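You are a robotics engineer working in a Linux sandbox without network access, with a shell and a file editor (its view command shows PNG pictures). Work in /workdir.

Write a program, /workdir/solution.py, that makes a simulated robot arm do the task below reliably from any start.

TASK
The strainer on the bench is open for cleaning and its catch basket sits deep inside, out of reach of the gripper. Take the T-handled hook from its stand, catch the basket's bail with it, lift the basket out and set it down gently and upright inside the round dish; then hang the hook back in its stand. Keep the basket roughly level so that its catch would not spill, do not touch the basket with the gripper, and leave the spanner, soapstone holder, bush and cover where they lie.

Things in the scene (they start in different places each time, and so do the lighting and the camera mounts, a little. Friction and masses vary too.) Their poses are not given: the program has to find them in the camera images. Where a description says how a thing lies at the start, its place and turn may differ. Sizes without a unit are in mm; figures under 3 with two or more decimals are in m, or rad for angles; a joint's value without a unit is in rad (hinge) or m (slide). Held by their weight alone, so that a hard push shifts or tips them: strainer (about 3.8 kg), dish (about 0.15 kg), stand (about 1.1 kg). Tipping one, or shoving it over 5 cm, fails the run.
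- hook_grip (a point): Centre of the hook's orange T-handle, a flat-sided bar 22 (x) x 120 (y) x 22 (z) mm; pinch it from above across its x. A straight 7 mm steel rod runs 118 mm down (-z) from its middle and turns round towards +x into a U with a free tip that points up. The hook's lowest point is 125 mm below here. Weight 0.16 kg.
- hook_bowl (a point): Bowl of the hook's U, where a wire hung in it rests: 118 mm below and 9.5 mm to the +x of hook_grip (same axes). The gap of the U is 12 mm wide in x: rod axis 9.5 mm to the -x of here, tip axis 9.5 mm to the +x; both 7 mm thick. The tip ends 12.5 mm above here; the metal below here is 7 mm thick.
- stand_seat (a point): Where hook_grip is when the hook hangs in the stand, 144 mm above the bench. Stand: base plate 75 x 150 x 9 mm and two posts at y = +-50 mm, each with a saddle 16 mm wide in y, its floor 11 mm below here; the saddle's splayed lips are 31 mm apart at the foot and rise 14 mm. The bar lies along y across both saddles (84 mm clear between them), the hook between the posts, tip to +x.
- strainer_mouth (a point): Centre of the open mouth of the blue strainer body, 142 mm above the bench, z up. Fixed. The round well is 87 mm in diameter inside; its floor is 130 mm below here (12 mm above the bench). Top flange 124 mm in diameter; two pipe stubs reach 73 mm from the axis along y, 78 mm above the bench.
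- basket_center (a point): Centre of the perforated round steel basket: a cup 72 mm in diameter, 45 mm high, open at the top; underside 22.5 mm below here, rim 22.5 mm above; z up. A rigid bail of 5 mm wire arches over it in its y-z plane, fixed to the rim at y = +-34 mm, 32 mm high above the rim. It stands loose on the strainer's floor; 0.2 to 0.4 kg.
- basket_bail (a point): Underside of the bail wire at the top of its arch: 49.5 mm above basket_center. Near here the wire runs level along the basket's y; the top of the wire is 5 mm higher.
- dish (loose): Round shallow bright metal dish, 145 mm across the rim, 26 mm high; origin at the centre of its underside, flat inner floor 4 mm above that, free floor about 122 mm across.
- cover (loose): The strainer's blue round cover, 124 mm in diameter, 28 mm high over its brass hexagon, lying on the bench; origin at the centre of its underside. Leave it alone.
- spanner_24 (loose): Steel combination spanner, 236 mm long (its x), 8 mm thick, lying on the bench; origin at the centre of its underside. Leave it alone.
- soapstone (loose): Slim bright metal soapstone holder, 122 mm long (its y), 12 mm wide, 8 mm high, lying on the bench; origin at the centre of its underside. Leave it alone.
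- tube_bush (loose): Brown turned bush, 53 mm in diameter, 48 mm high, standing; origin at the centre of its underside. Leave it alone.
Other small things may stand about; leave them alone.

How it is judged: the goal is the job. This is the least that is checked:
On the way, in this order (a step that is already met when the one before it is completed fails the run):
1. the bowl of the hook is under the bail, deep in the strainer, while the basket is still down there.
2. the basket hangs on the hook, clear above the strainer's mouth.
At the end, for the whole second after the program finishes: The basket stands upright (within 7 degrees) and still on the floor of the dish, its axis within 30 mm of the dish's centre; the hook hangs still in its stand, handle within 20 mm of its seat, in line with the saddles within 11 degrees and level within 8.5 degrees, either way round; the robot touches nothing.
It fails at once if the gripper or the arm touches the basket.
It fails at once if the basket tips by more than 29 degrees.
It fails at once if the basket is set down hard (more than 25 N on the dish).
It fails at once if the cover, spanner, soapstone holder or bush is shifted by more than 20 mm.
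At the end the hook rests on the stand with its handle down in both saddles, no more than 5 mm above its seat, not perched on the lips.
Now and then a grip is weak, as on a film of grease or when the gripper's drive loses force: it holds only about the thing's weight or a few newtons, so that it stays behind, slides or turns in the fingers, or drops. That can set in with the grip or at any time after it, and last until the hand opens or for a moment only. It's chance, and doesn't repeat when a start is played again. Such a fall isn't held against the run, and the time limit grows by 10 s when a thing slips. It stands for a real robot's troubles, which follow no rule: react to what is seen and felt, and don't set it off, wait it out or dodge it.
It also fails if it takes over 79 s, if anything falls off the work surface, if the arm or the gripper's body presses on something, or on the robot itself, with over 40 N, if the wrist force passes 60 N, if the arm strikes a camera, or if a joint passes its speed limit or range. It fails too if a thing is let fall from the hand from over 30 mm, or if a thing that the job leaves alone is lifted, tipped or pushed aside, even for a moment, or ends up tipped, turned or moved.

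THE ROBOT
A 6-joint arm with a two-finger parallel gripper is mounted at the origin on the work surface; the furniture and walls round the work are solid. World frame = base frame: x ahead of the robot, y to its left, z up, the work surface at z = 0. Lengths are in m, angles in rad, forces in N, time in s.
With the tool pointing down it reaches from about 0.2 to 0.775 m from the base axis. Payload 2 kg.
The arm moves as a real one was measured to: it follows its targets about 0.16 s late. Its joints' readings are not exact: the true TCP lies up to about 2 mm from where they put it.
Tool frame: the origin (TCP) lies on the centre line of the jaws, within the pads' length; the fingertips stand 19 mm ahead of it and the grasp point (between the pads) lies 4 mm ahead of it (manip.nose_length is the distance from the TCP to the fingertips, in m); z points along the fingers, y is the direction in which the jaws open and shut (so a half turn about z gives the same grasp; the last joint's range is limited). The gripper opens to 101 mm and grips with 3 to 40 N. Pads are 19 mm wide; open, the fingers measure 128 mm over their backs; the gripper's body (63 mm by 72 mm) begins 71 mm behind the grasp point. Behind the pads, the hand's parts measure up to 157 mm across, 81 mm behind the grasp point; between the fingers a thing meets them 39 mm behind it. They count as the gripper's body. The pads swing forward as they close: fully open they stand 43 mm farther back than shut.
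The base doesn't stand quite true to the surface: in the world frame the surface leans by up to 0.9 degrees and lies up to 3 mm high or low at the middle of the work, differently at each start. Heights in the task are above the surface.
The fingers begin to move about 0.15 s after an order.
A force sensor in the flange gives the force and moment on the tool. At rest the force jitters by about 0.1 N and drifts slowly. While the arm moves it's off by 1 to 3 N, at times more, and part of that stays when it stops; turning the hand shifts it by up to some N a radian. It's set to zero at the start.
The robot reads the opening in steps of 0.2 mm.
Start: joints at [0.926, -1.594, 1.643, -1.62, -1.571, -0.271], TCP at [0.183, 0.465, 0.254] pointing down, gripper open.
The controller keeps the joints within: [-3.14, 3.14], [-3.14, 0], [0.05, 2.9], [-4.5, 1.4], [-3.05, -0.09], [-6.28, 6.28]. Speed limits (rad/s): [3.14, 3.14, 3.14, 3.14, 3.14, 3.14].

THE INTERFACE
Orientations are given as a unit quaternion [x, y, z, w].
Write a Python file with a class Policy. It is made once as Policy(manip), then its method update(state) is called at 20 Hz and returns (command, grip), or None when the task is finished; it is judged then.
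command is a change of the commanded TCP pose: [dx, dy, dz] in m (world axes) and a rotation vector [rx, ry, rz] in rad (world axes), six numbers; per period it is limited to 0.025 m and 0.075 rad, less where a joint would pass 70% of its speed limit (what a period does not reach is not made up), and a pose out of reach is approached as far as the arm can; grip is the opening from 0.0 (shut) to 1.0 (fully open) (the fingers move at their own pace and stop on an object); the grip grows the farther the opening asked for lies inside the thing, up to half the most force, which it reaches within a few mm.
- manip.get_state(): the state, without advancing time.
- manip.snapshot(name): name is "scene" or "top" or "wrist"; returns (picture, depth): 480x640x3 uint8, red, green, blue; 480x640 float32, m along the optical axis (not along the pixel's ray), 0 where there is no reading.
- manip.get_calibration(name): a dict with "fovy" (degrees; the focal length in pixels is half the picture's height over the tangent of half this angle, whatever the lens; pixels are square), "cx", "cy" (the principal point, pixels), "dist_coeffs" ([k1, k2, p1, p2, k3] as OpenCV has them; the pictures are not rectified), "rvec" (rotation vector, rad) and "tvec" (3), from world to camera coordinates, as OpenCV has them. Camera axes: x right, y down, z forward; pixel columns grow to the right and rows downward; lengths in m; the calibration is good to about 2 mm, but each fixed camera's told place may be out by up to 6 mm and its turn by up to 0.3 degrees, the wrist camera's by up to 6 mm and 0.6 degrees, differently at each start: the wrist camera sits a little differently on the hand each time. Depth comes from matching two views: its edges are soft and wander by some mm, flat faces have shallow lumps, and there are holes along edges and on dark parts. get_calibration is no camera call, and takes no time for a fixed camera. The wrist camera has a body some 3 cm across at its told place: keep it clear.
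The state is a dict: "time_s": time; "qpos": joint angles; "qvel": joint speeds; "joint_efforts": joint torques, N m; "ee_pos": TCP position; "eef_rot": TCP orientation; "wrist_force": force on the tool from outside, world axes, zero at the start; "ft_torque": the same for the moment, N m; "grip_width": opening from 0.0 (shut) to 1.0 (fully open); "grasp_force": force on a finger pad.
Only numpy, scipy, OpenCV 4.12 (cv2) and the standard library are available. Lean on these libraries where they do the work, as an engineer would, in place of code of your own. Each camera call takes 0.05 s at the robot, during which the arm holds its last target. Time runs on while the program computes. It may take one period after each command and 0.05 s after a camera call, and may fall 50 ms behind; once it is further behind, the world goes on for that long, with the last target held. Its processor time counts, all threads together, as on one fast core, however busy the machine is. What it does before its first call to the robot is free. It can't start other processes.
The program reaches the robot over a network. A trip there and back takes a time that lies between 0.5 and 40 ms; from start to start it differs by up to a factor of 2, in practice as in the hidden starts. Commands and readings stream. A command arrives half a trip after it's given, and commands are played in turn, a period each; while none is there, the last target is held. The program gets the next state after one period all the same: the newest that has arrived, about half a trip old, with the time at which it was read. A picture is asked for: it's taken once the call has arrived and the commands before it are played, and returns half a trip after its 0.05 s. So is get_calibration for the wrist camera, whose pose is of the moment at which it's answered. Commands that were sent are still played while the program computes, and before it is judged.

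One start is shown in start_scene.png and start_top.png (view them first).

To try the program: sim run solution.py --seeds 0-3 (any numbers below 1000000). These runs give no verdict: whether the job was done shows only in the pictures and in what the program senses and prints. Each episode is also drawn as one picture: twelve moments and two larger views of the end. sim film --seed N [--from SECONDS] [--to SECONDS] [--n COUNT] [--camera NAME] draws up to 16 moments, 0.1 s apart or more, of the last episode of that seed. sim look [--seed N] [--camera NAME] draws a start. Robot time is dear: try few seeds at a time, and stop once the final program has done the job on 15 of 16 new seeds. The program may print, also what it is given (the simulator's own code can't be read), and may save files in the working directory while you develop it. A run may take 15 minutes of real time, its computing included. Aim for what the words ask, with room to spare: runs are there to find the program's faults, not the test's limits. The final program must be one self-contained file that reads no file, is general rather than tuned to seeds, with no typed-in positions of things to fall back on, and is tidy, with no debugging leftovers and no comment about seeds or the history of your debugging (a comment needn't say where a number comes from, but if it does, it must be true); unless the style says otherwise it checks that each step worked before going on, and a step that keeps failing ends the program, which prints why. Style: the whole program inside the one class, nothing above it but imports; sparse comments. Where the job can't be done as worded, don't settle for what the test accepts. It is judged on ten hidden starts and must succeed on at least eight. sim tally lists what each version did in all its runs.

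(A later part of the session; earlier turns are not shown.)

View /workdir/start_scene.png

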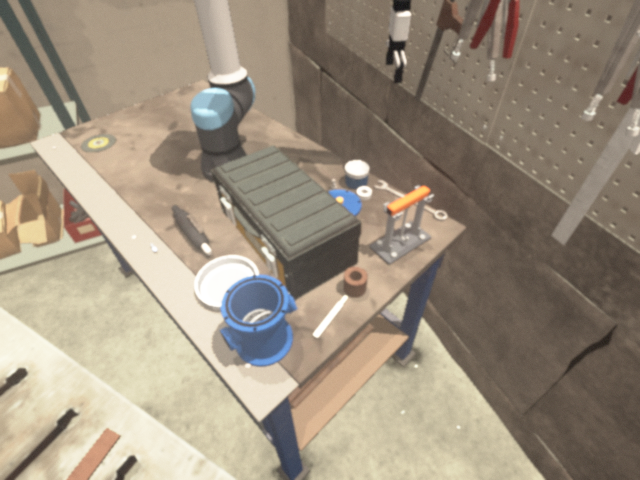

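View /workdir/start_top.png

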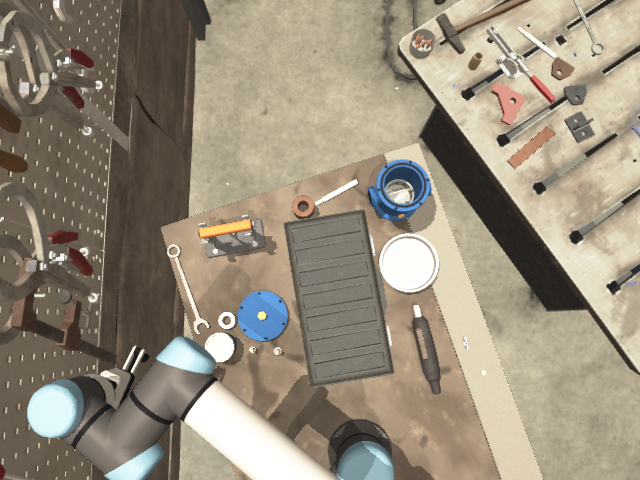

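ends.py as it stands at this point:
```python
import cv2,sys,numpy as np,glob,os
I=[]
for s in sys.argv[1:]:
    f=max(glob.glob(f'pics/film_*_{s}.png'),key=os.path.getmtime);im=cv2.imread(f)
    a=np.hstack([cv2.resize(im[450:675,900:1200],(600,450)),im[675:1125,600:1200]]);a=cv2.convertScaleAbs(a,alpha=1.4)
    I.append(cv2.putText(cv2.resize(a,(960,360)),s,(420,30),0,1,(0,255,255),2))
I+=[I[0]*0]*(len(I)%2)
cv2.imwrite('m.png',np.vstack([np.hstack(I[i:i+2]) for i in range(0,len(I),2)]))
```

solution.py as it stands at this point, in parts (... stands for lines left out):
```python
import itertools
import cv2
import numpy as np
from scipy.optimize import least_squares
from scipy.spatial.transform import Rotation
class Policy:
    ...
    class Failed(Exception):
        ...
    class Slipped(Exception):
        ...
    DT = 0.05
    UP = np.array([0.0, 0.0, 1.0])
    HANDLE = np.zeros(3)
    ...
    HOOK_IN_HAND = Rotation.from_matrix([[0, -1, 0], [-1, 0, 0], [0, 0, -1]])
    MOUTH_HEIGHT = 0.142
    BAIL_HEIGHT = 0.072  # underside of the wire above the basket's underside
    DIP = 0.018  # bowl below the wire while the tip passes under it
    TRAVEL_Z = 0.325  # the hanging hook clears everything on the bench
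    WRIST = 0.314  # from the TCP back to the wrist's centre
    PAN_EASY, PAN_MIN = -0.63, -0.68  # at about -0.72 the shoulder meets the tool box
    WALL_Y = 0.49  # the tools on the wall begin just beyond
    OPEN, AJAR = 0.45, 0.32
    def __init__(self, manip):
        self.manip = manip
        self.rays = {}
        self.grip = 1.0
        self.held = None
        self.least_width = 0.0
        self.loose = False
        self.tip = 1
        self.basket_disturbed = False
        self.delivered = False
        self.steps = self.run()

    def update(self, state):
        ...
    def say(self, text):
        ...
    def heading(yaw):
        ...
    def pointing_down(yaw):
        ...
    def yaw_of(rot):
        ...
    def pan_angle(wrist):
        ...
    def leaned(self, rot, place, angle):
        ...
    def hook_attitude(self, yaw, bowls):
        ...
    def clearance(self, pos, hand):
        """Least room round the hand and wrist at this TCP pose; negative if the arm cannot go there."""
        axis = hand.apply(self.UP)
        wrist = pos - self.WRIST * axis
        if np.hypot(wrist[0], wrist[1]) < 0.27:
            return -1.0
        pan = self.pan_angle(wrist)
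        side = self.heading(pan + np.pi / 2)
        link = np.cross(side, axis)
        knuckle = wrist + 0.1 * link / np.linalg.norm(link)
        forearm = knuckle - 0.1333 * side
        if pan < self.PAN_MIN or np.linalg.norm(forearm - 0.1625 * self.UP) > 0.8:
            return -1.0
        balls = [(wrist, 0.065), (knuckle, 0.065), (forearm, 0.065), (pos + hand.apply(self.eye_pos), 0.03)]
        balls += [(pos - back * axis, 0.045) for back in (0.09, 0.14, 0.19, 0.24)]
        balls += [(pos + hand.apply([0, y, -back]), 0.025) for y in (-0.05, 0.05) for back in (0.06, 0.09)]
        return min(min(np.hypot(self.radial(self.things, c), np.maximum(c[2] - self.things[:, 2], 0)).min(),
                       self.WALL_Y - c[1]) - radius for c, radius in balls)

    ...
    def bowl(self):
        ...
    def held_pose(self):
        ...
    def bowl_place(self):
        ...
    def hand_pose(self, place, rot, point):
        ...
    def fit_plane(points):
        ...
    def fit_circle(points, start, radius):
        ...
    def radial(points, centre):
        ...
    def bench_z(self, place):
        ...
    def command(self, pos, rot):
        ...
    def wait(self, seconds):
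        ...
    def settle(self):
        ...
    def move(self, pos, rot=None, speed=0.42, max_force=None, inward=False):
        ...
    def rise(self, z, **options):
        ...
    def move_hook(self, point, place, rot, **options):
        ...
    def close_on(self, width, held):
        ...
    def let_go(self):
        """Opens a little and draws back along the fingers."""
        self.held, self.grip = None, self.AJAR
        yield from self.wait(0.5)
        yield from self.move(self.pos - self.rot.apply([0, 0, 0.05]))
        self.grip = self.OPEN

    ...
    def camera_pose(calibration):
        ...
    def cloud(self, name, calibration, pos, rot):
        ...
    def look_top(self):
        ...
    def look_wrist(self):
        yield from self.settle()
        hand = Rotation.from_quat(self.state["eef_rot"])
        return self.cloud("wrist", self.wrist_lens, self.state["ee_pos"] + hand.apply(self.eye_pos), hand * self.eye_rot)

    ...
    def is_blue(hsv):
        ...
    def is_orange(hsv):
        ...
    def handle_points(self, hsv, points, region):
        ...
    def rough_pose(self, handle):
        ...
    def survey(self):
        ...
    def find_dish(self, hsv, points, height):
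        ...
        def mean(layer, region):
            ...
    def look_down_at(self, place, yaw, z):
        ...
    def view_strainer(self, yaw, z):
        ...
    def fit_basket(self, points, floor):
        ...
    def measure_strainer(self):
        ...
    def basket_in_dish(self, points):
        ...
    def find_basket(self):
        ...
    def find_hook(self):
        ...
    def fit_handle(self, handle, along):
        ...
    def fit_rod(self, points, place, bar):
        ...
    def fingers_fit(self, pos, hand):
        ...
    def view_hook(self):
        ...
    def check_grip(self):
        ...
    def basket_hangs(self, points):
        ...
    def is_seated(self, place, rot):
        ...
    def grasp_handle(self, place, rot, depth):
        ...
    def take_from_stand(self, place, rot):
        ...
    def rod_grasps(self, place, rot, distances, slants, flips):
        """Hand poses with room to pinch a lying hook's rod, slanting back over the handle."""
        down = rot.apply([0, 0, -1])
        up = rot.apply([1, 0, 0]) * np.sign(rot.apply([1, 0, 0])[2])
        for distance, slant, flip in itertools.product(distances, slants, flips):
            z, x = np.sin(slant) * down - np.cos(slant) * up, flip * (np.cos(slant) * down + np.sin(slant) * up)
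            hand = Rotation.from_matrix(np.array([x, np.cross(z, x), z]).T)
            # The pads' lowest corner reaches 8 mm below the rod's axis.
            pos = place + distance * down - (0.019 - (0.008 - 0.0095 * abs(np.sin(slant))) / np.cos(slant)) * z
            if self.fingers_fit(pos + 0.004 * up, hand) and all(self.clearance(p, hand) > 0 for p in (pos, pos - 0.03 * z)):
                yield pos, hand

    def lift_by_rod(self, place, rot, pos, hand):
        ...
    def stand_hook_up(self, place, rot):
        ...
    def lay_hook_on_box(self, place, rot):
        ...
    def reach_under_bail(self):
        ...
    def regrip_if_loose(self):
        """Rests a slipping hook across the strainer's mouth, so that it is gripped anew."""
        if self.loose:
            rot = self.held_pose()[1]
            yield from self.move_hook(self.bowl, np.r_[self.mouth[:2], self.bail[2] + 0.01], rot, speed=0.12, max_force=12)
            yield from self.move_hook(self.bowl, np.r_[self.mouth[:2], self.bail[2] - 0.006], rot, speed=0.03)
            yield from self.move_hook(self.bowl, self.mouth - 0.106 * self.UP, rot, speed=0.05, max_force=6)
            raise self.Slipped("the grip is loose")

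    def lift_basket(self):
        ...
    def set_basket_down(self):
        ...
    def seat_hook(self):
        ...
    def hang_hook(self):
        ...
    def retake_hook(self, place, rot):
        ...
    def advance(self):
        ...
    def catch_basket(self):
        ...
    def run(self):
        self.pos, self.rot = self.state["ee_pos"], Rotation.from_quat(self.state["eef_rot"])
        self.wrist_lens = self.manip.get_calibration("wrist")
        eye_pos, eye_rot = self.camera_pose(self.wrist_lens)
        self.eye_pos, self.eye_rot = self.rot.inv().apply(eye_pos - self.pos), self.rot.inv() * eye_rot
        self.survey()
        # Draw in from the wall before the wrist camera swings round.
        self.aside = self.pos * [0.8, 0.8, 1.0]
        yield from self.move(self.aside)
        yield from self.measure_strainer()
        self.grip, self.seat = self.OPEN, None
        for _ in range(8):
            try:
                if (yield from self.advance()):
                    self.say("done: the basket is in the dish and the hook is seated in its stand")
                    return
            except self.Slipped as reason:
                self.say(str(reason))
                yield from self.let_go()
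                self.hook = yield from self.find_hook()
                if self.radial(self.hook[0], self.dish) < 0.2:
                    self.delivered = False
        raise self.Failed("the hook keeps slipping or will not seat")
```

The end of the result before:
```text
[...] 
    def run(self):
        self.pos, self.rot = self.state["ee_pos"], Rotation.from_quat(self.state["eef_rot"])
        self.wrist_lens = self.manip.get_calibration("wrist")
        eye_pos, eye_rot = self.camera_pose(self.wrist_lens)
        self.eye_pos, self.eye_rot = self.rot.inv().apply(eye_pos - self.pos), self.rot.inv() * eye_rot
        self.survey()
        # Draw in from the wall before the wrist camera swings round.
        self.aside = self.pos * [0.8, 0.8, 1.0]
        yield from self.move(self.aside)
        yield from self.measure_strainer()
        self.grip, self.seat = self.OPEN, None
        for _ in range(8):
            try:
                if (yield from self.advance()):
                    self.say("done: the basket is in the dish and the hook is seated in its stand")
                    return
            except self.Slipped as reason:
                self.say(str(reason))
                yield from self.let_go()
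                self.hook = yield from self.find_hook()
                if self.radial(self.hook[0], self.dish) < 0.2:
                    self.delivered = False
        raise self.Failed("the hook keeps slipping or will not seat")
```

```bash
cd /workdir; python3 - <<'E'
s=open('solution.py').read()
def rep(a,b):
    global s
    assert a in s,a
    s=s.replace(a,b)
rep('''        return min(min(np.hypot(self.radial(self.things, c), np.maximum(c[2] - self.things[:, 2], 0)).min(),
                       self.WALL_Y - c[1]) - radius for c, radius in balls)
''','''        room = []
        for centre, radius in balls:
            gaps = np.hypot(self.radial(self.things, centre), np.maximum(centre[2] - self.things[:, 2], 0))
            room.append(min(np.partition(gaps, 2)[2], self.WALL_Y - centre[1]) - radius)
        return min(room)
''')
rep('''            yield from self.move_hook(self.bowl, np.r_[self.mouth[:2], self.bail[2] + 0.01], rot, speed=0.12, max_force=12)
            yield from self.move_hook(self.bowl, np.r_[self.mouth[:2], self.bail[2] - 0.006], rot, speed=0.03)
''','''            for z, speed in ((self.bail[2] + 0.01, 0.12), (self.bail[2] - 0.006, 0.03)):
                if self.bowl_place()[2] > z:
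                    yield from self.move_hook(self.bowl, np.r_[self.mouth[:2], z], rot, speed=speed, max_force=12)
''')
rep("        self.grip, self.seat = self.OPEN, None\n","        self.grip = self.OPEN\n")
rep("        self.held = None\n        self.least","        self.seat = None\n        self.held = None\n        self.least")
rep('''        return self.cloud("wrist", self.wrist_lens, self.state["ee_pos"] + hand.apply(self.eye_pos), hand * self.eye_rot)
''','''        eye = self.state["ee_pos"] + hand.apply(self.eye_pos)
        return self.cloud("wrist", self.wrist_lens, eye, hand * self.eye_rot)
''')
rep('''            if self.fingers_fit(pos + 0.004 * up, hand) and all(self.clearance(p, hand) > 0 for p in (pos, pos - 0.03 * z)):
''','''            room = min(self.clearance(pos, hand), self.clearance(pos - 0.03 * z, hand))
            if room > 0 and self.fingers_fit(pos + 0.004 * up, hand):
''')
open('solution.py','w').write(s)
E
sed -n 322,562p solution.py; sim run solution.py --seeds 44 | cut -c1-200
```

```text
            kernel = region.astype(np.float32)
            return cv2.filter2D(layer, -1, kernel) / np.maximum(cv2.filter2D(seen, -1, kernel), kernel.sum() / 2)

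        rim = np.sort([mean(relief, (abs(radius - 0.068) < 0.005) & (sector == k)) for k in range(8)], axis=0)
        score = (rim[1:5].mean(axis=0) - mean(relief, radius < 0.055)) * mean(pale, radius < 0.055)
        if score.max() < 0.0015:
            raise self.Failed("the dish is not in sight")
        return (np.array(np.unravel_index(score.argmax(), score.shape)) + 0.5) * cell - [0, 0.8]

    def look_down_at(self, place, yaw, z):
        """Puts the wrist camera nearly over `place`, where a held hook does not hide it."""
        rot = self.pointing_down(yaw)
        pos = place + 0.04 * self.heading(yaw) - rot.apply(self.eye_pos)
        yield from self.move(np.r_[pos[:2], z], rot, inward=self.held is not None)
        return (yield from self.look_wrist())

    def view_strainer(self, yaw, z):
        """Returns the mouth's centre, the basket in the well (as fit_basket does) and all points seen."""
        hsv, everything = yield from self.look_down_at(self.mouth, yaw, z)
        near = self.radial(everything, self.mouth) < 0.08
        points, blue = everything[near], self.is_blue(hsv)[near]
        flange = abs(points[:, 2] - self.mouth[2]) < 0.02
        if flange.sum() < 1000:
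            raise self.Failed("the wrist camera does not see the strainer")
        plane = self.fit_plane(points[flange])
        height = points[:, 2] - points[:, :2] @ plane[:2] - plane[2]
        gasket = points[(abs(height) < 0.003) & ~blue]
        if len(gasket) < 200:
            raise self.Failed("the strainer's mouth cannot be made out")
        centre = self.fit_circle(gasket, self.fit_circle(points[abs(height) < 0.003], self.mouth, 0.053), 0.0507)
        mouth = np.r_[centre, plane @ [*centre, 1]]
        basket = self.fit_basket(points[~blue & (self.radial(points, mouth) < 0.044)], mouth - 0.130 * self.UP)
        return mouth, basket, everything

    def fit_basket(self, points, floor):
        """Bail apex and the yaw across the bail of a basket standing near `floor`, or None."""
        height = points[:, 2] - floor[2]
        rim = points[abs(height - 0.043) < 0.006]
        if len(rim) < 100:
            return None
        centre = self.fit_circle(rim, floor, 0.0347)
        wire = points[(self.radial(points, centre) < 0.028) & (abs(height - 0.072) < 0.012), :2]
        if len(wire) < 40:
            return None
        vx, vy, x, y = cv2.fitLine((wire * 1000).astype(np.float32), cv2.DIST_HUBER, 1.5, 0.01, 0.001).ravel()
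        across = np.array([vy, -vx]) * np.sign(vy)
        centre = centre + 0.5 * across * (across @ (np.array([x, y]) / 1000 - centre))
        return np.r_[centre, floor[2] + self.BAIL_HEIGHT], np.arctan2(across[1], across[0])

    def measure_strainer(self):
        """Two views of the mouth with the hand turned also give the wrist camera's true place."""
        yaws = (-np.pi / 2, -np.pi * 7 / 6)
        turns = [self.pointing_down(yaw).as_matrix() for yaw in yaws]
        views = []
        for yaw in yaws:
            views.append((yield from self.view_strainer(yaw, self.mouth[2] + 0.085)))
        mouths, baskets, clouds = zip(*views)
        error = np.linalg.solve((turns[0] - turns[1])[:2, :2], (mouths[0] - mouths[1])[:2])
        if np.linalg.norm(error) > 0.016:
            raise self.Failed("the two views of the strainer disagree")

        # The bench's height as both cameras see it, weighed against its nominal height of zero.
        top_z = self.bench_z((self.mouth + self.hook[0]) / 2)
        wrist_z = top_z + (mouths[0][2] + mouths[1][2]) / 2 - self.mouth[2]
        error = np.r_[error, 0.15 * top_z + 0.25 * wrist_z - wrist_z]
        self.eye_pos = self.eye_pos - error
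        found = [(basket[0] - turn @ error, basket[1]) for basket, turn in zip(baskets, turns) if basket]
        if not found:
            raise self.Failed("no upright basket is seen in the strainer")
        self.bail, self.bail_yaw = np.mean([apex for apex, _ in found], axis=0), found[0][1]
        mouth = np.mean([seen - turn @ error for seen, turn in zip(mouths, turns)], axis=0)
        shift, self.mouth = mouth - self.mouth, mouth
        self.bench[2] += mouth[2] - self.MOUTH_HEIGHT - self.bench_z(mouth)
        self.hook = self.hook[0] + shift, self.hook[1]
        self.things = self.things + shift

        dish = self.dish + shift[:2]
        points = np.vstack([cloud[::2, ::2].reshape(-1, 3) - turn @ error for cloud, turn in zip(clouds, turns)])
        distance, height = self.radial(points, dish), points[:, 2] - self.bench_z(dish)
        rim = points[(abs(distance - 0.07) < 0.012) & (abs(height - 0.023) < 0.006)]
        floor = points[(distance < 0.05) & (abs(height - 0.004) < 0.006), 2]
        centre = self.fit_circle(rim, dish, 0.07) if len(rim) > 150 else dish
        self.dish = np.r_[centre, np.median(floor) if len(floor) > 300 else self.bench_z(dish) + 0.004]
        self.say(f"bail at {self.bail.round(3)}, yaw {self.bail_yaw:.2f}; dish at {self.dish.round(3)}")

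    def basket_in_dish(self, points):
        basket = self.fit_basket(points[self.radial(points, self.dish) < 0.065], self.dish)
        return basket is not None and self.radial(basket[0], self.dish) < 0.028

    def find_basket(self):
        """Looks for the basket anew, in the strainer and then in the dish."""
        _, basket, _ = yield from self.view_strainer(-np.pi / 2, self.TRAVEL_Z)
        if basket:
            self.bail, self.bail_yaw = basket
            return
        _, points = yield from self.look_down_at(self.dish, -np.pi / 2, self.TRAVEL_Z)
        self.delivered = self.basket_in_dish(points)
        if not self.delivered:
            yield from self.hang_hook()
            raise self.Failed("the basket stands neither in the strainer nor in the dish")

    def find_hook(self):
        """Rough pose of a hook that is out of the hand: below the hand, or else from the top camera."""
        yield from self.rise(self.pos[2] + 0.04 if self.pos[2] > 0.2 else 0.24)
        for source in ("wrist", "top", "top, arm aside"):
            if source == "top, arm aside":
                yield from self.rise(self.TRAVEL_Z)
                yield from self.move(np.r_[self.aside[:2], self.TRAVEL_Z], self.pointing_down(-np.pi / 2))
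                yield from self.settle()
            hsv, points = (yield from self.look_wrist()) if source == "wrist" else self.look_top()
            on_bench = (self.radial(points, (0, 0)) < 0.8) & (abs(points[..., 2] - 0.12) < 0.14)
            handle = self.handle_points(hsv, points, on_bench)
            if handle is not None:
                return self.rough_pose(handle)
        raise self.Failed("the hook is nowhere on the bench")

    def fit_handle(self, handle, along):
        """Centre and axes (as rows) of the handle: y along the bar, z out of its upper face."""
        bar = np.linalg.eigh(np.cov(handle.T))[1][:, 2]
        flank = np.cross(bar, self.UP)
        top = np.cross(flank, bar) / np.linalg.norm(flank)
        best = (0, None, None)
        for roll in np.arange(-0.8, 0.8, 0.04):
            level = handle @ Rotation.from_rotvec(roll * bar).apply(top)
            counts, edges = np.histogram(level, np.arange(level.min(), level.max() + 0.002, 0.0004))
            counts = np.convolve(counts, np.ones(3), "same")
            if counts.max() > best[0]:
                best = counts.max(), level, edges[counts.argmax()] + 0.0002
        face = handle[abs(best[1] - best[2]) < 0.001]
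        for _ in range(3):
            centre = face.mean(axis=0)
            axes = np.linalg.eigh(np.cov(face.T))[1].T
            face = handle[abs((handle - centre) @ axes[0]) < 0.0012]
        z, y = axes[0] * np.sign(axes[0][2]), axes[2] * np.sign(axes[2] @ along)
        frame = np.array([np.cross(y, z), y, z])
        low, high = np.percentile((face - centre) @ frame.T, [1, 99], axis=0)
        return centre + (low + high) / 2 @ frame - 0.011 * z, frame

    def fit_rod(self, points, place, bar):
        """Pose of a hook whose rod runs out sideways from the handle, with nothing beside it, or None."""
        points = points - place
        points = points[abs(points @ bar) < 0.02]
        aside = abs(points @ bar)
        level = np.cross(bar, self.UP) / np.linalg.norm(np.cross(bar, self.UP))
        bins = np.arange(0.02, 0.091, 0.005)
        best = (8, None, None)
        for slope in np.r_[-0.6:0.61:0.03, np.pi - 0.6:np.pi + 0.61:0.03]:
            down = Rotation.from_rotvec(slope * bar).apply(level)
            run = points @ down
            flush = abs(points @ np.cross(down, bar)) < 0.003
            rod, beside = flush & (aside < 0.006), flush & (aside > 0.009)
            score = (np.histogram(run[rod], bins)[0] > 2 * np.histogram(run[beside], bins)[0] + 2).sum()
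            if score > best[0]:
                best = score, down, points[(run > 0.03) & (run < 0.09) & (aside < 0.006)]
        _, down, rod = best
        if down is None:
            return None
        crest = np.median(rod[abs(rod @ np.cross(down, bar)) < 0.004], axis=0) - 0.002 * self.UP
        down = crest - (crest @ bar) * bar
        down /= np.linalg.norm(down)
        return place + (crest @ bar) * bar, Rotation.from_matrix(np.array([np.cross(down, bar), bar, -down]).T)

    def fingers_fit(self, pos, hand):
        """Whether the fingers, a little open, stay clear of what the last close view showed."""
        local = (self.nearby - pos) @ hand.as_matrix()
        back = 0.017 - local[:, 2]
        reach = np.minimum(0.03 + 0.45 * back, 0.06)
        x, y = abs(local[:, :2].T)
        return ((back > 0) & (x < 0.0095 + 0.1 * back) & (y > 0.008) & (y < reach)).sum() < 15

    def view_hook(self):
        """Looks at the hook from above; returns its pose and whether it lies on its side."""
        place, rot = self.hook
        hand = Rotation.from_euler("z", self.yaw_of(rot)) * self.HOOK_IN_HAND.inv()
        pos = np.r_[place[:2], max(place[2] + 0.075, 0.215)]
        while self.pan_angle(pos) < self.PAN_EASY:
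            pos[:2] += 0.004
        pos[1] = min(pos[1], self.WALL_Y - 0.09)
        yield from self.rise(pos[2] - 0.01)
        yield from self.move(pos, hand)
        hsv, points = yield from self.look_wrist()
        near = np.linalg.norm(points - place, axis=2) < 0.13
        handle = self.handle_points(hsv, points, near)
        if handle is None:
            raise self.Slipped("the handle is not where it was expected")
        place, frame = self.fit_handle(handle, rot.apply([0, 1, 0]))
        others = near & (points[..., 2] < pos[2] - 0.025) & ~self.is_orange(hsv)
        step = cv2.morphologyEx(np.nan_to_num(points[..., 2]), cv2.MORPH_GRADIENT, np.ones((3, 3), np.uint8))
        self.nearby = points[others & (step < 0.004)]
        lying = self.fit_rod(points[others], place, frame[1])
        if lying:
            return *lying, True
        if place[2] - self.bench_z(place) < 0.07:
            raise self.Failed("the hook has fallen and its rod cannot be made out")
        return place, Rotation.from_matrix(frame.T), False

    def check_grip(self):
        """Measures how the handle sits between the pads and notes any slide; returns the points seen."""
        hsv, points = yield from self.look_wrist()
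        hand = Rotation.from_quat(self.state["eef_rot"])
        local = (points[self.is_orange(hsv)] - self.state["ee_pos"]) @ hand.as_matrix()
        top = local[(abs(local[:, 1]) < 0.006) & (np.linalg.norm(local, axis=1) < 0.09)][:, [0, 2]]
        if len(top) < 500:
            self.say("the handle cannot be made out between the pads")
            self.loose = True
            return points
        vx, vz, x, z = cv2.fitLine((top * 1000).astype(np.float32), cv2.DIST_HUBER, 1.0, 0.01, 0.001).ravel()
        along, middle = np.array([vx, vz]) * np.sign(vx), np.array([x, z]) / 1000
        end = np.percentile((top - middle) @ along, 99.5)
        centre = middle + (end - 0.0572) * along + 0.011 * np.array([-along[1], along[0]])
        if centre[1] > 0.03:
            raise self.Slipped("the hook left the fingers")
        offset = np.array([centre[0], 0.0, centre[1]])
        turn = Rotation.from_euler("y", -np.arctan2(along[1], along[0])) * self.HOOK_IN_HAND
        slide, twist = offset - self.held[0], (turn * self.held[1].inv()).magnitude()
        if abs(slide[0]) > 0.005 or abs(slide[2]) > 0.003 or twist > 0.06:
            self.loose = True
            self.say(f"the hook moved {np.linalg.norm(slide) * 1000:.0f} mm, {np.degrees(twist):.0f} deg in the fingers")
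        self.held = offset, turn
        return points

    def basket_hangs(self, points):
        bowl = self.bowl_place()
        return ((self.radial(points, bowl) < 0.042) & (abs(points[..., 2] - bowl[2] + 0.045) < 0.03)).sum() > 800

    # The job

    def is_seated(self, place, rot):
        seat, upright = self.seat
        offset = upright.inv().apply(place - seat)
        bar = upright.inv().apply(rot.apply([0, 1, 0]))
        return np.all(abs(offset) < [0.01, 0.012, 0.0035]) and abs(bar[0]) < 0.14 and abs(bar[2]) < 0.06

    def grasp_handle(self, place, rot, depth):
        """Pinches the handle `depth` ahead of the TCP, square to it as far as the arm has room."""
        square = rot * self.HOOK_IN_HAND.inv()
        pitch = np.arctan2(*square.as_matrix()[2, [0, 2]] * [1, -1])
        options = [self.leaned(square * Rotation.from_euler("y", -share * pitch), place, lean)
                   for lean in (0.0, 0.04, 0.08) for share in (0.0, 0.5, 1.0)]
        hand = next((h for h in options if self.clearance(place - h.apply([0, 0, depth]), h) > 0), None)
        if hand is None:
seed 44: ran (41.17 s, 0.09 s of it while the program computed)
  peaks (forces smoothed over 0.04 s; joint_speed as a share of its limit): {'wrist_N': 5.25, 'joint_speed': 0.44}
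  printed:
    [  7.2 s] bail at [ 0.432 -0.19   0.085], yaw 0.83; dish at [ 0.633 -0.085  0.006]
    [ 23.7 s] the basket hangs on the hook
    [ 32.8 s] the basket stands in the dish
    [ 39.8 s] done: the basket is in the dish and the hook is seated in its stand
seed 44 drawn, picture: /workdir/pics/film_59_44.png
1 run
```

```bash
cd /workdir; sim run solution.py --seeds 1000-1007 | grep -v -e drawn -e printed: | sed 's/(forces smoothed.*limit)//' | cut -c1-160; python3 ends.py $(seq 1000 1007)
```

View /workdir/m.png

```text
seed 1000: ran (39.55 s, 0.12 s of it while the program computed)
  peaks : {'wrist_N': 5.29, 'joint_speed': 0.43}
    [  7.2 s] bail at [ 0.48  -0.141  0.086], yaw -0.34; dish at [ 0.629 -0.073  0.006]
    [ 23.1 s] the basket hangs on the hook
    [ 31.6 s] the basket stands in the dish
    [ 38.1 s] done: the basket is in the dish and the hook is seated in its stand
seed 1001: ran (39.86 s, 0.12 s of it while the program computed)
  peaks : {'wrist_N': 4.52, 'joint_speed': 0.47}
    [  7.1 s] bail at [ 0.461 -0.17   0.082], yaw 0.55; dish at [ 0.626 -0.087  0.001]
    [ 23.0 s] the basket hangs on the hook
    [ 31.7 s] the basket stands in the dish
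    [ 38.5 s] done: the basket is in the dish and the hook is seated in its stand
seed 1002: ran (39.37 s, 0.14 s of it while the program computed)
  peaks : {'wrist_N': 5.43, 'joint_speed': 0.43}
    [  7.2 s] bail at [ 0.608 -0.092  0.087], yaw -0.22; dish at [ 0.455 -0.149  0.007]
    [ 22.6 s] the basket hangs on the hook
    [ 31.2 s] the basket stands in the dish
    [ 38.0 s] done: the basket is in the dish and the hook is seated in its stand
seed 1003: ran (40.51 s, 0.18 s of it while the program computed)
  peaks : {'wrist_N': 4.39, 'joint_speed': 0.43}
    [  7.2 s] bail at [ 0.444 -0.167  0.082], yaw 0.36; dish at [ 0.631 -0.107  0.002]
    [ 23.4 s] the basket hangs on the hook
    [ 32.2 s] the basket stands in the dish
    [ 39.1 s] done: the basket is in the dish and the hook is seated in its stand
seed 1004: ran (40.17 s, 0.09 s of it while the program computed)
  peaks : {'wrist_N': 5.64, 'joint_speed': 0.43}
    [  7.1 s] bail at [ 0.44  -0.157  0.082], yaw -0.54; dish at [ 0.613 -0.088  0.004]
    [ 23.3 s] the basket hangs on the hook
    [ 32.0 s] the basket stands in the dish
    [ 38.8 s] done: the basket is in the dish and the hook is seated in its stand
seed 1005: ran (40.1 s, 0.12 s of it while the program computed)
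  peaks : {'wrist_N': 4.8, 'joint_speed': 0.43}
    [  7.2 s] bail at [ 0.451 -0.172  0.082], yaw 0.28; dish at [ 0.619 -0.091  0.002]
    [ 23.3 s] the basket hangs on the hook
    [ 32.0 s] the basket stands in the dish
    [ 38.7 s] done: the basket is in the dish and the hook is seated in its stand
seed 1006: ran (39.71 s, 0.07 s of it while the program computed)
  peaks : {'wrist_N': 4.77, 'joint_speed': 0.43}
    [  7.1 s] bail at [ 0.616 -0.113  0.082], yaw -0.25; dish at [ 0.436 -0.187  0.   ]
    [ 22.7 s] the basket hangs on the hook
    [ 31.5 s] the basket stands in the dish
    [ 38.3 s] done: the basket is in the dish and the hook is seated in its stand
seed 1007: ran (40.39 s, 0.12 s of it while the program computed)
  peaks : {'wrist_N': 5.74, 'joint_speed': 0.43}
    [  7.2 s] bail at [ 0.635 -0.076  0.084], yaw 0.06; dish at [ 0.463 -0.119  0.004]
    [ 23.4 s] the basket hangs on the hook
    [ 32.2 s] the basket stands in the dish
    [ 39.0 s] done: the basket is in the dish and the hook is seated in its stand
8 run
```

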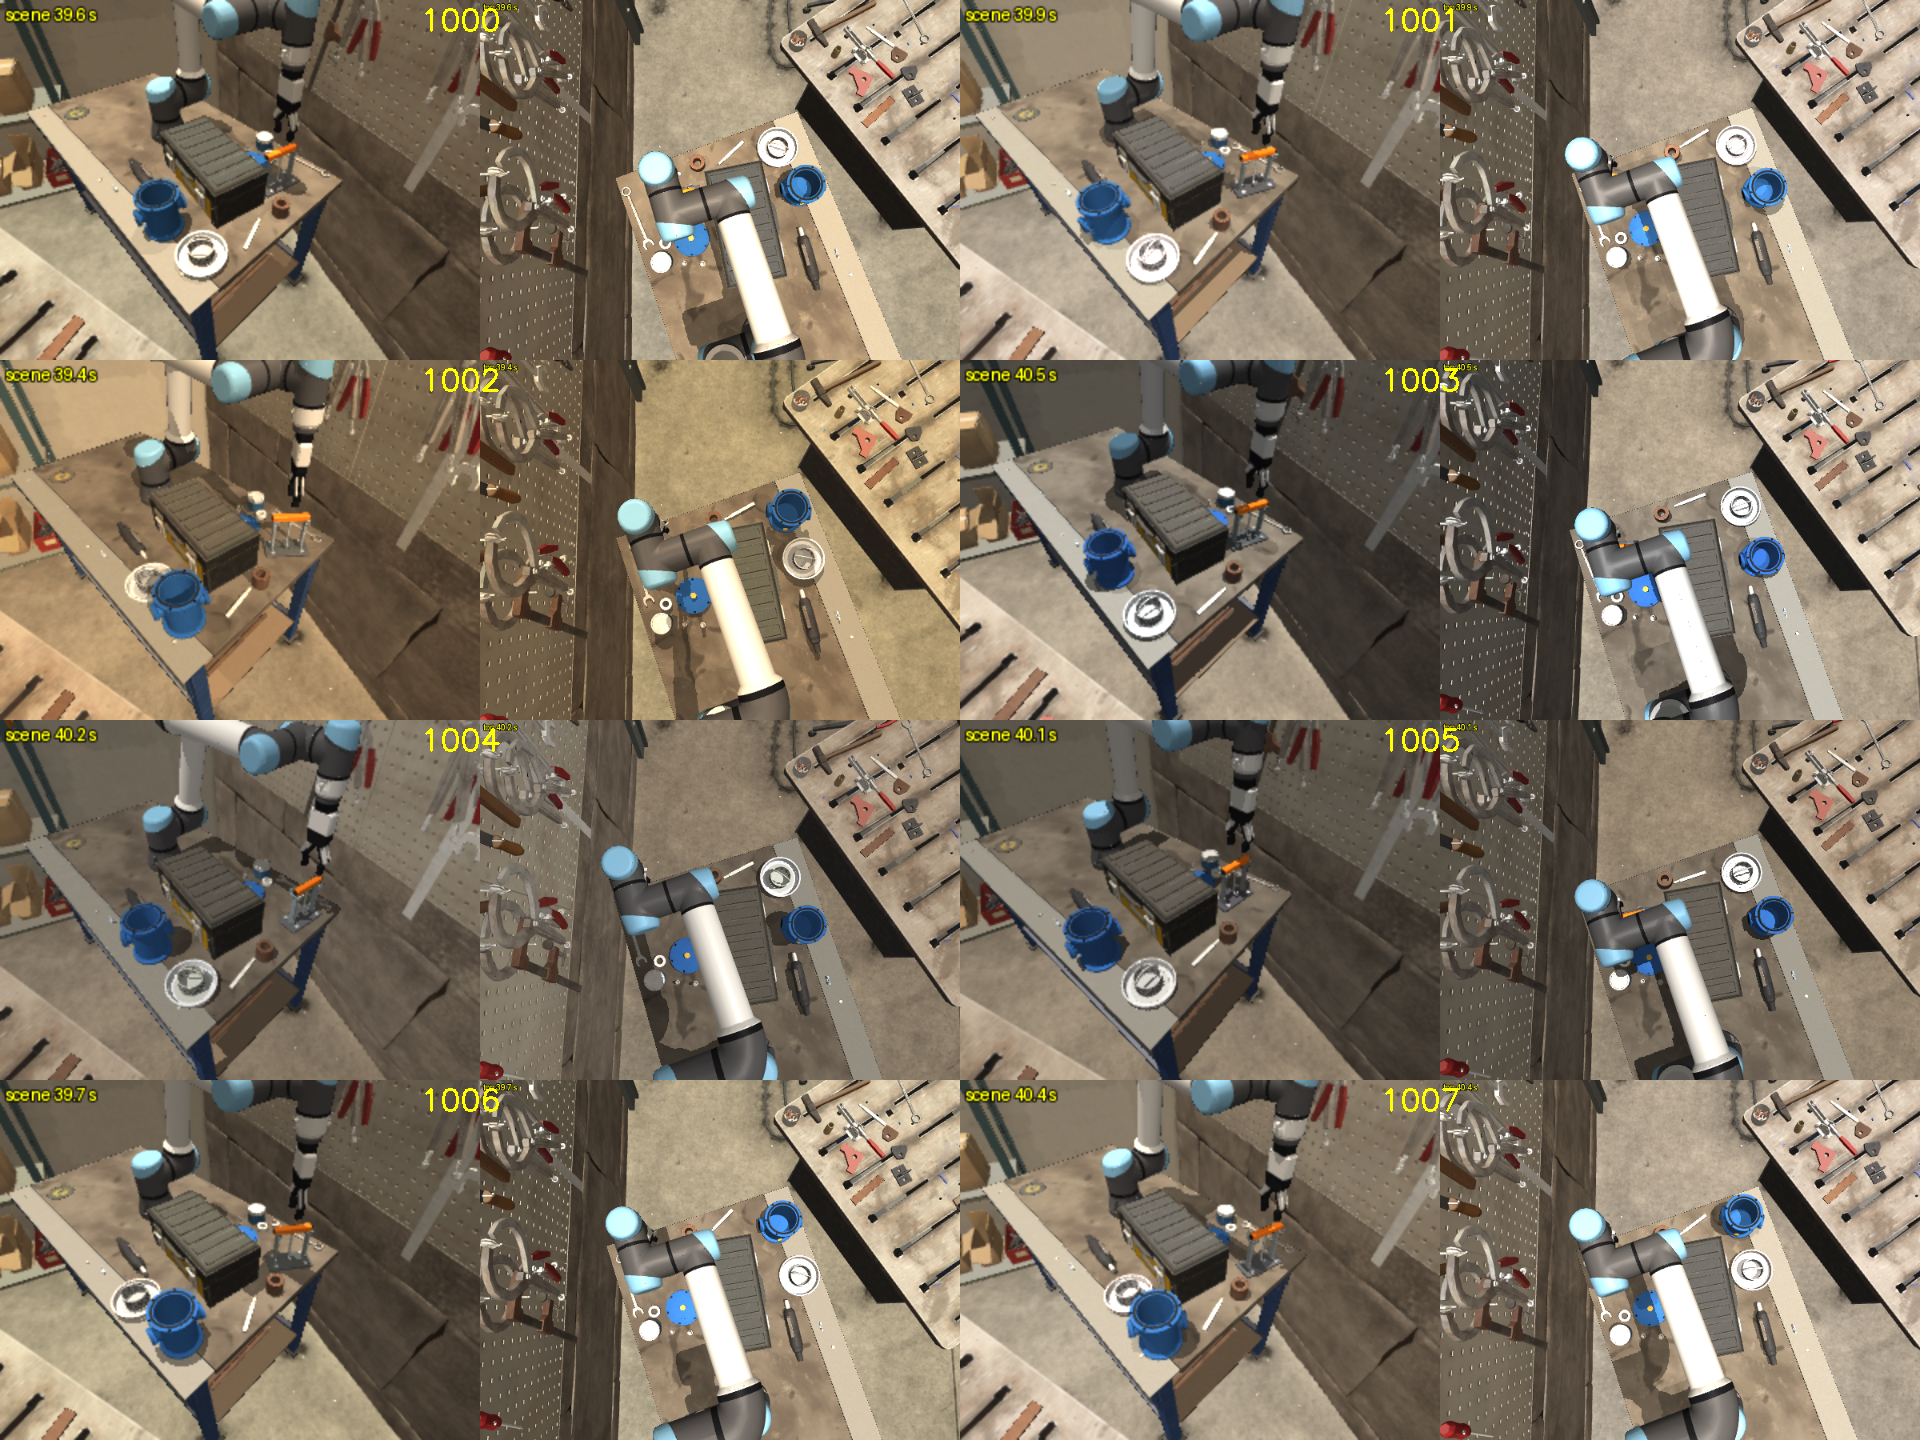

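```bash
cd /workdir; sim run solution.py --seeds 1008-1015 | grep -v -e drawn -e printed: | sed 's/(forces smoothed.*limit)//' | cut -c1-160; python3 ends.py $(seq 1008 1015)
```

View /workdir/m.png

```text
seed 1008: ran (39.78 s, 0.22 s of it while the program computed)
  peaks : {'wrist_N': 5.79, 'joint_speed': 0.43}
    [  7.2 s] bail at [ 0.449 -0.162  0.083], yaw -0.56; dish at [ 0.628 -0.084  0.006]
    [ 23.1 s] the basket hangs on the hook
    [ 31.9 s] the basket stands in the dish
    [ 38.4 s] done: the basket is in the dish and the hook is seated in its stand
seed 1009: ran (40.27 s, 0.2 s of it while the program computed)
  peaks : {'wrist_N': 5.77, 'joint_speed': 0.43}
    [  7.2 s] bail at [ 0.457 -0.155  0.082], yaw 0.08; dish at [ 0.624 -0.104  0.004]
    [ 23.4 s] the basket hangs on the hook
    [ 32.0 s] the basket stands in the dish
    [ 38.9 s] done: the basket is in the dish and the hook is seated in its stand
seed 1010: ran (40.47 s, 0.23 s of it while the program computed)
  peaks : {'wrist_N': 4.28, 'joint_speed': 0.43}
    [  7.2 s] bail at [ 0.667 -0.083  0.084], yaw -0.07; dish at [ 0.492 -0.168  0.004]
    [ 23.4 s] the basket hangs on the hook
    [ 32.2 s] the basket stands in the dish
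    [ 39.1 s] done: the basket is in the dish and the hook is seated in its stand
seed 1011: ran (45.63 s, 0.16 s of it while the program computed)
  peaks : {'wrist_N': 6.66, 'joint_speed': 0.47}
    [  7.2 s] bail at [ 0.436 -0.183  0.083], yaw 0.54; dish at [ 0.585 -0.113  0.004]
    [ 11.9 s] the grip has gone weak
    [ 12.6 s] the hook moved 25 mm, 0 deg in the fingers
    [ 13.0 s] the hook left the fingers
    [ 29.0 s] the basket hangs on the hook
    [ 37.5 s] the basket stands in the dish
    [ 44.2 s] done: the basket is in the dish and the hook is seated in its stand
seed 1012: ran (39.85 s, 0.17 s of it while the program computed)
  peaks : {'wrist_N': 4.21, 'joint_speed': 0.43}
    [  7.2 s] bail at [ 0.483 -0.161  0.088], yaw 0.14; dish at [ 0.634 -0.075  0.007]
    [ 23.0 s] the basket hangs on the hook
    [ 31.7 s] the basket stands in the dish
    [ 38.4 s] done: the basket is in the dish and the hook is seated in its stand
seed 1013: ran (40.23 s)
  peaks : {'wrist_N': 5.77, 'joint_speed': 0.43}
    [  7.1 s] bail at [ 0.469 -0.158  0.082], yaw -0.29; dish at [ 0.633 -0.093  0.001]
    [ 23.3 s] the basket hangs on the hook
    [ 32.0 s] the basket stands in the dish
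    [ 38.8 s] done: the basket is in the dish and the hook is seated in its stand
seed 1014: ran (39.99 s, 0.16 s of it while the program computed)
  peaks : {'wrist_N': 5.56, 'joint_speed': 0.43}
    [  7.1 s] bail at [ 0.612 -0.102  0.086], yaw 0.24; dish at [ 0.453 -0.152  0.005]
    [ 23.2 s] the basket hangs on the hook
    [ 31.8 s] the basket stands in the dish
    [ 38.6 s] done: the basket is in the dish and the hook is seated in its stand
seed 1015: ran (39.58 s, 0.1 s of it while the program computed)
  peaks : {'wrist_N': 5.83, 'joint_speed': 0.43}
    [  7.2 s] bail at [ 0.624 -0.082  0.084], yaw -0.04; dish at [ 0.47  -0.138  0.002]
    [ 22.9 s] the basket hangs on the hook
    [ 31.4 s] the basket stands in the dish
    [ 38.2 s] done: the basket is in the dish and the hook is seated in its stand
8 run
```

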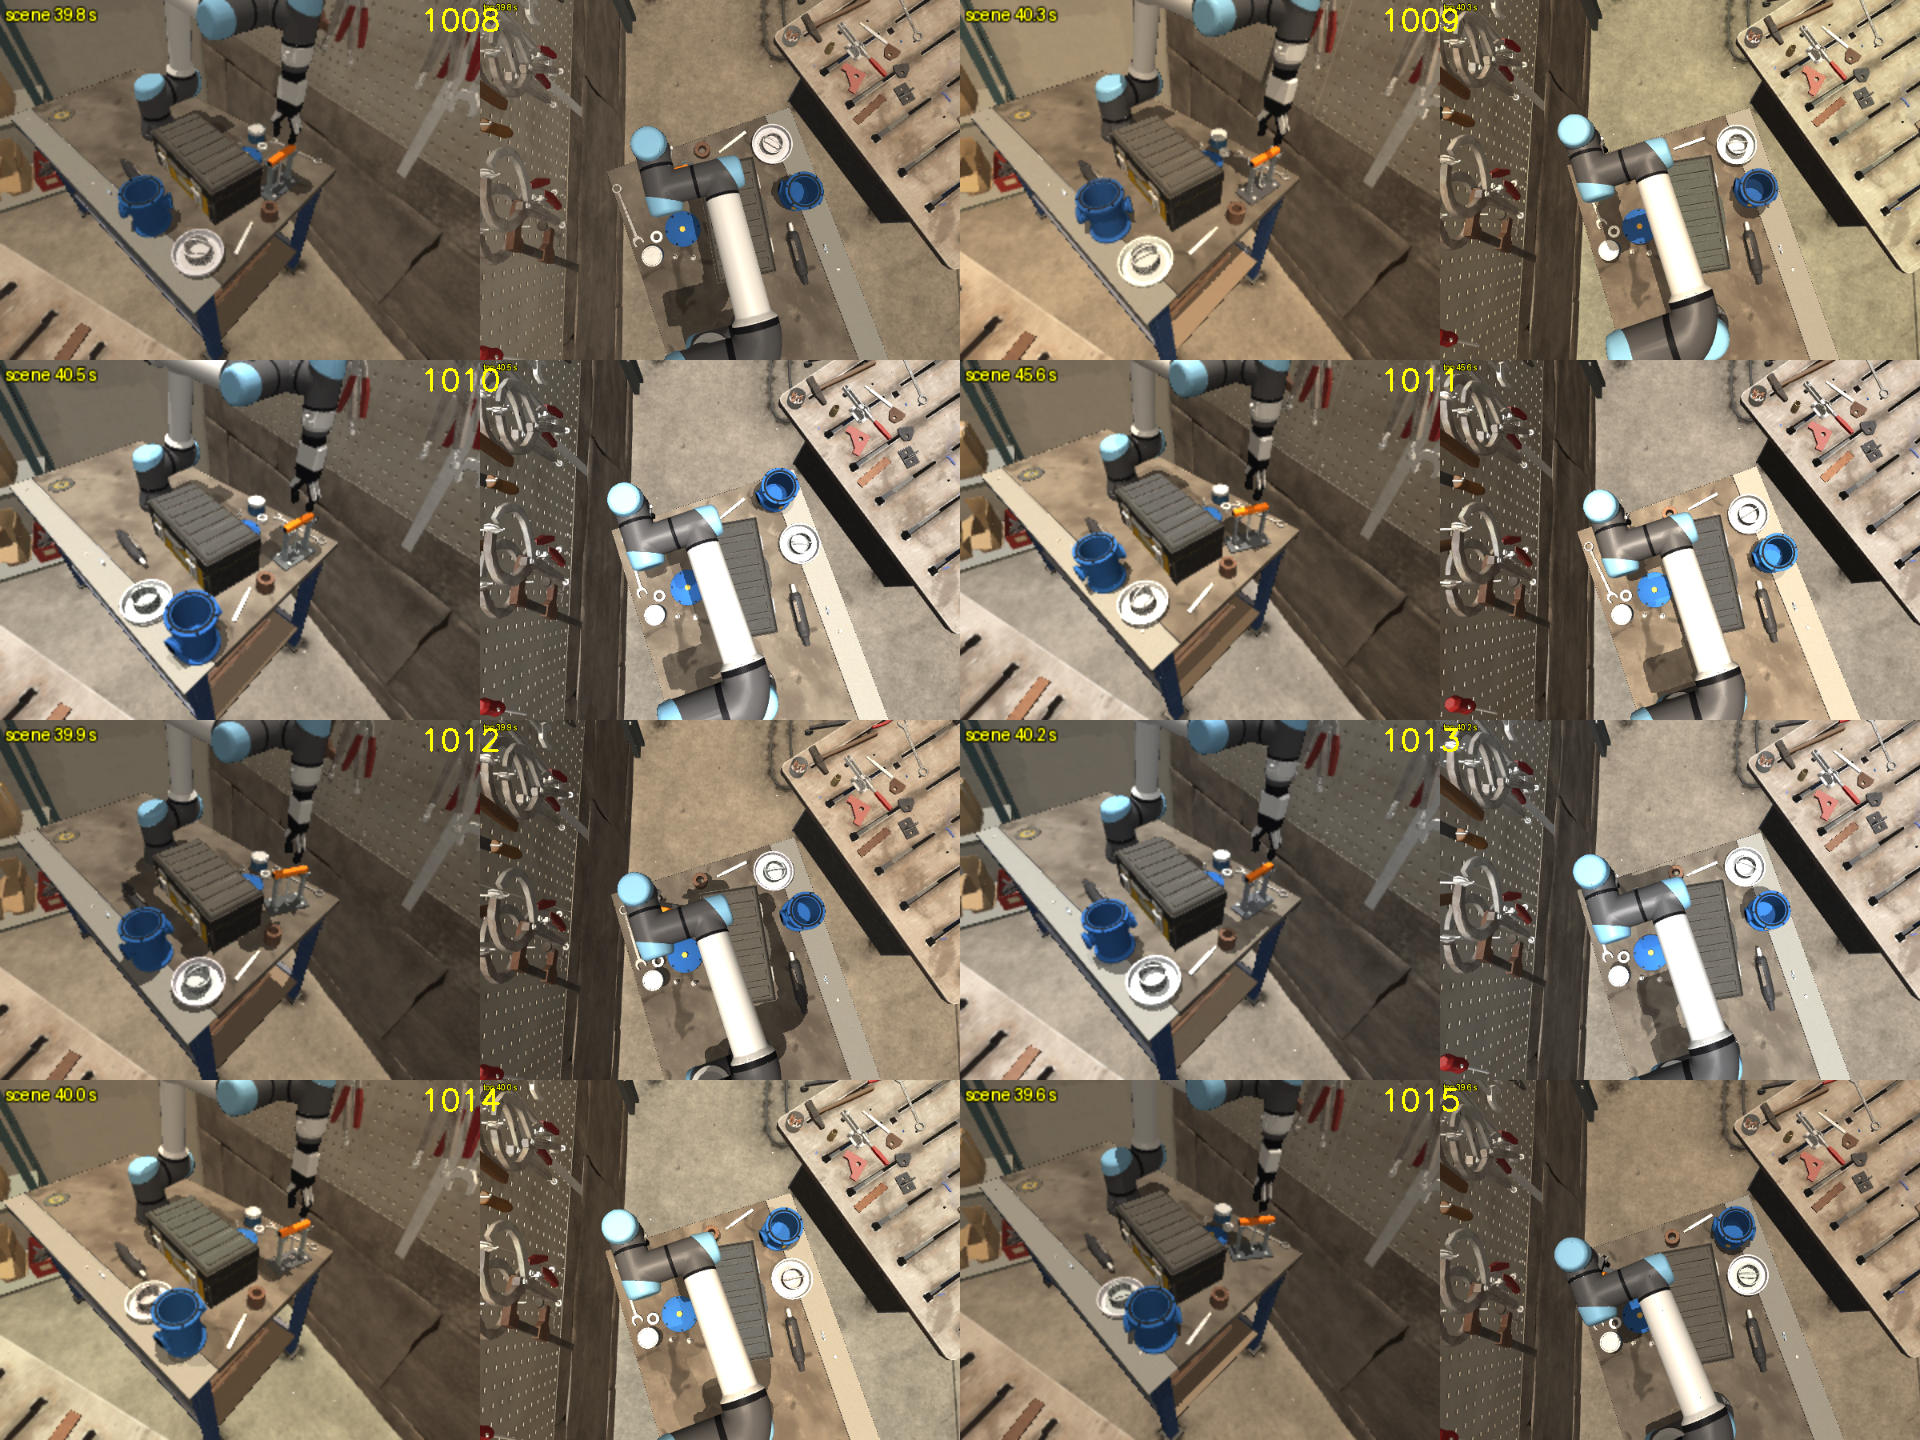

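```bash
cd /workdir; sim tally | cut -c1-220; mkdir -p dev_files; mv cap*.py t*.py p.py k.py u.py pl.py lg.py ends.py dev.py inj* lid.py v1.py o.txt m*.png h.png d claim dev_files/ 2>/dev/null; rm -rf __pycache__; ls; head -9 solution.py; wc -l solution.py
```

```text
version 1, cap.py: 2 runs, on seeds 1-2; peak wrist force 0 N, highest fall 0 mm, largest shift of a thing to be left alone 0 mm
version 2, cap2.py: 4 runs, on seeds 1-4; peak wrist force 5 N, highest fall 0 mm, largest shift of a thing to be left alone 0 mm
version 3, cap3.py: 16 runs, on seeds 10-25; peak wrist force 0 N, highest fall 0 mm, largest shift of a thing to be left alone 0 mm
version 4, dev.py: 11 runs, on seeds 1-2,17,30-37; peak wrist force 7 N, highest fall 1 mm, largest shift of a thing to be left alone 0 mm
version 5, inj.py: 3 runs, on seeds 40-42; peak wrist force 4 N, highest fall 487 mm, largest shift of a thing to be left alone 2 mm
version 6, inj.py: 4 runs, on seeds 43-46; peak wrist force 0 N, highest fall 0 mm, largest shift of a thing to be left alone 0 mm
version 7, inj.py: 12 runs, on seeds 43-50,53-54,57-58; peak wrist force 50 N, highest fall 617 mm, largest shift of a thing to be left alone 19 mm
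version 8, lid.py: 2 runs, on seeds 51-52; peak wrist force 6 N, highest fall 62 mm, largest shift of a thing to be left alone 0 mm
version 9, lid.py: 4 runs, on seeds 55-56; peak wrist force 7 N, highest fall 78 mm, largest shift of a thing to be left alone 0 mm
version 10, solution.py as it stands: 17 runs, on seeds 44,1000-1015; peak wrist force 7 N, highest fall 1 mm, largest shift of a thing to be left alone 0 mm
dev_files
pics
solution.py
start_scene.png
start_top.png
import itertools

import cv2
import numpy as np
from scipy.optimize import least_squares
from scipy.spatial.transform import Rotation


class Policy:
817 solution.py
```

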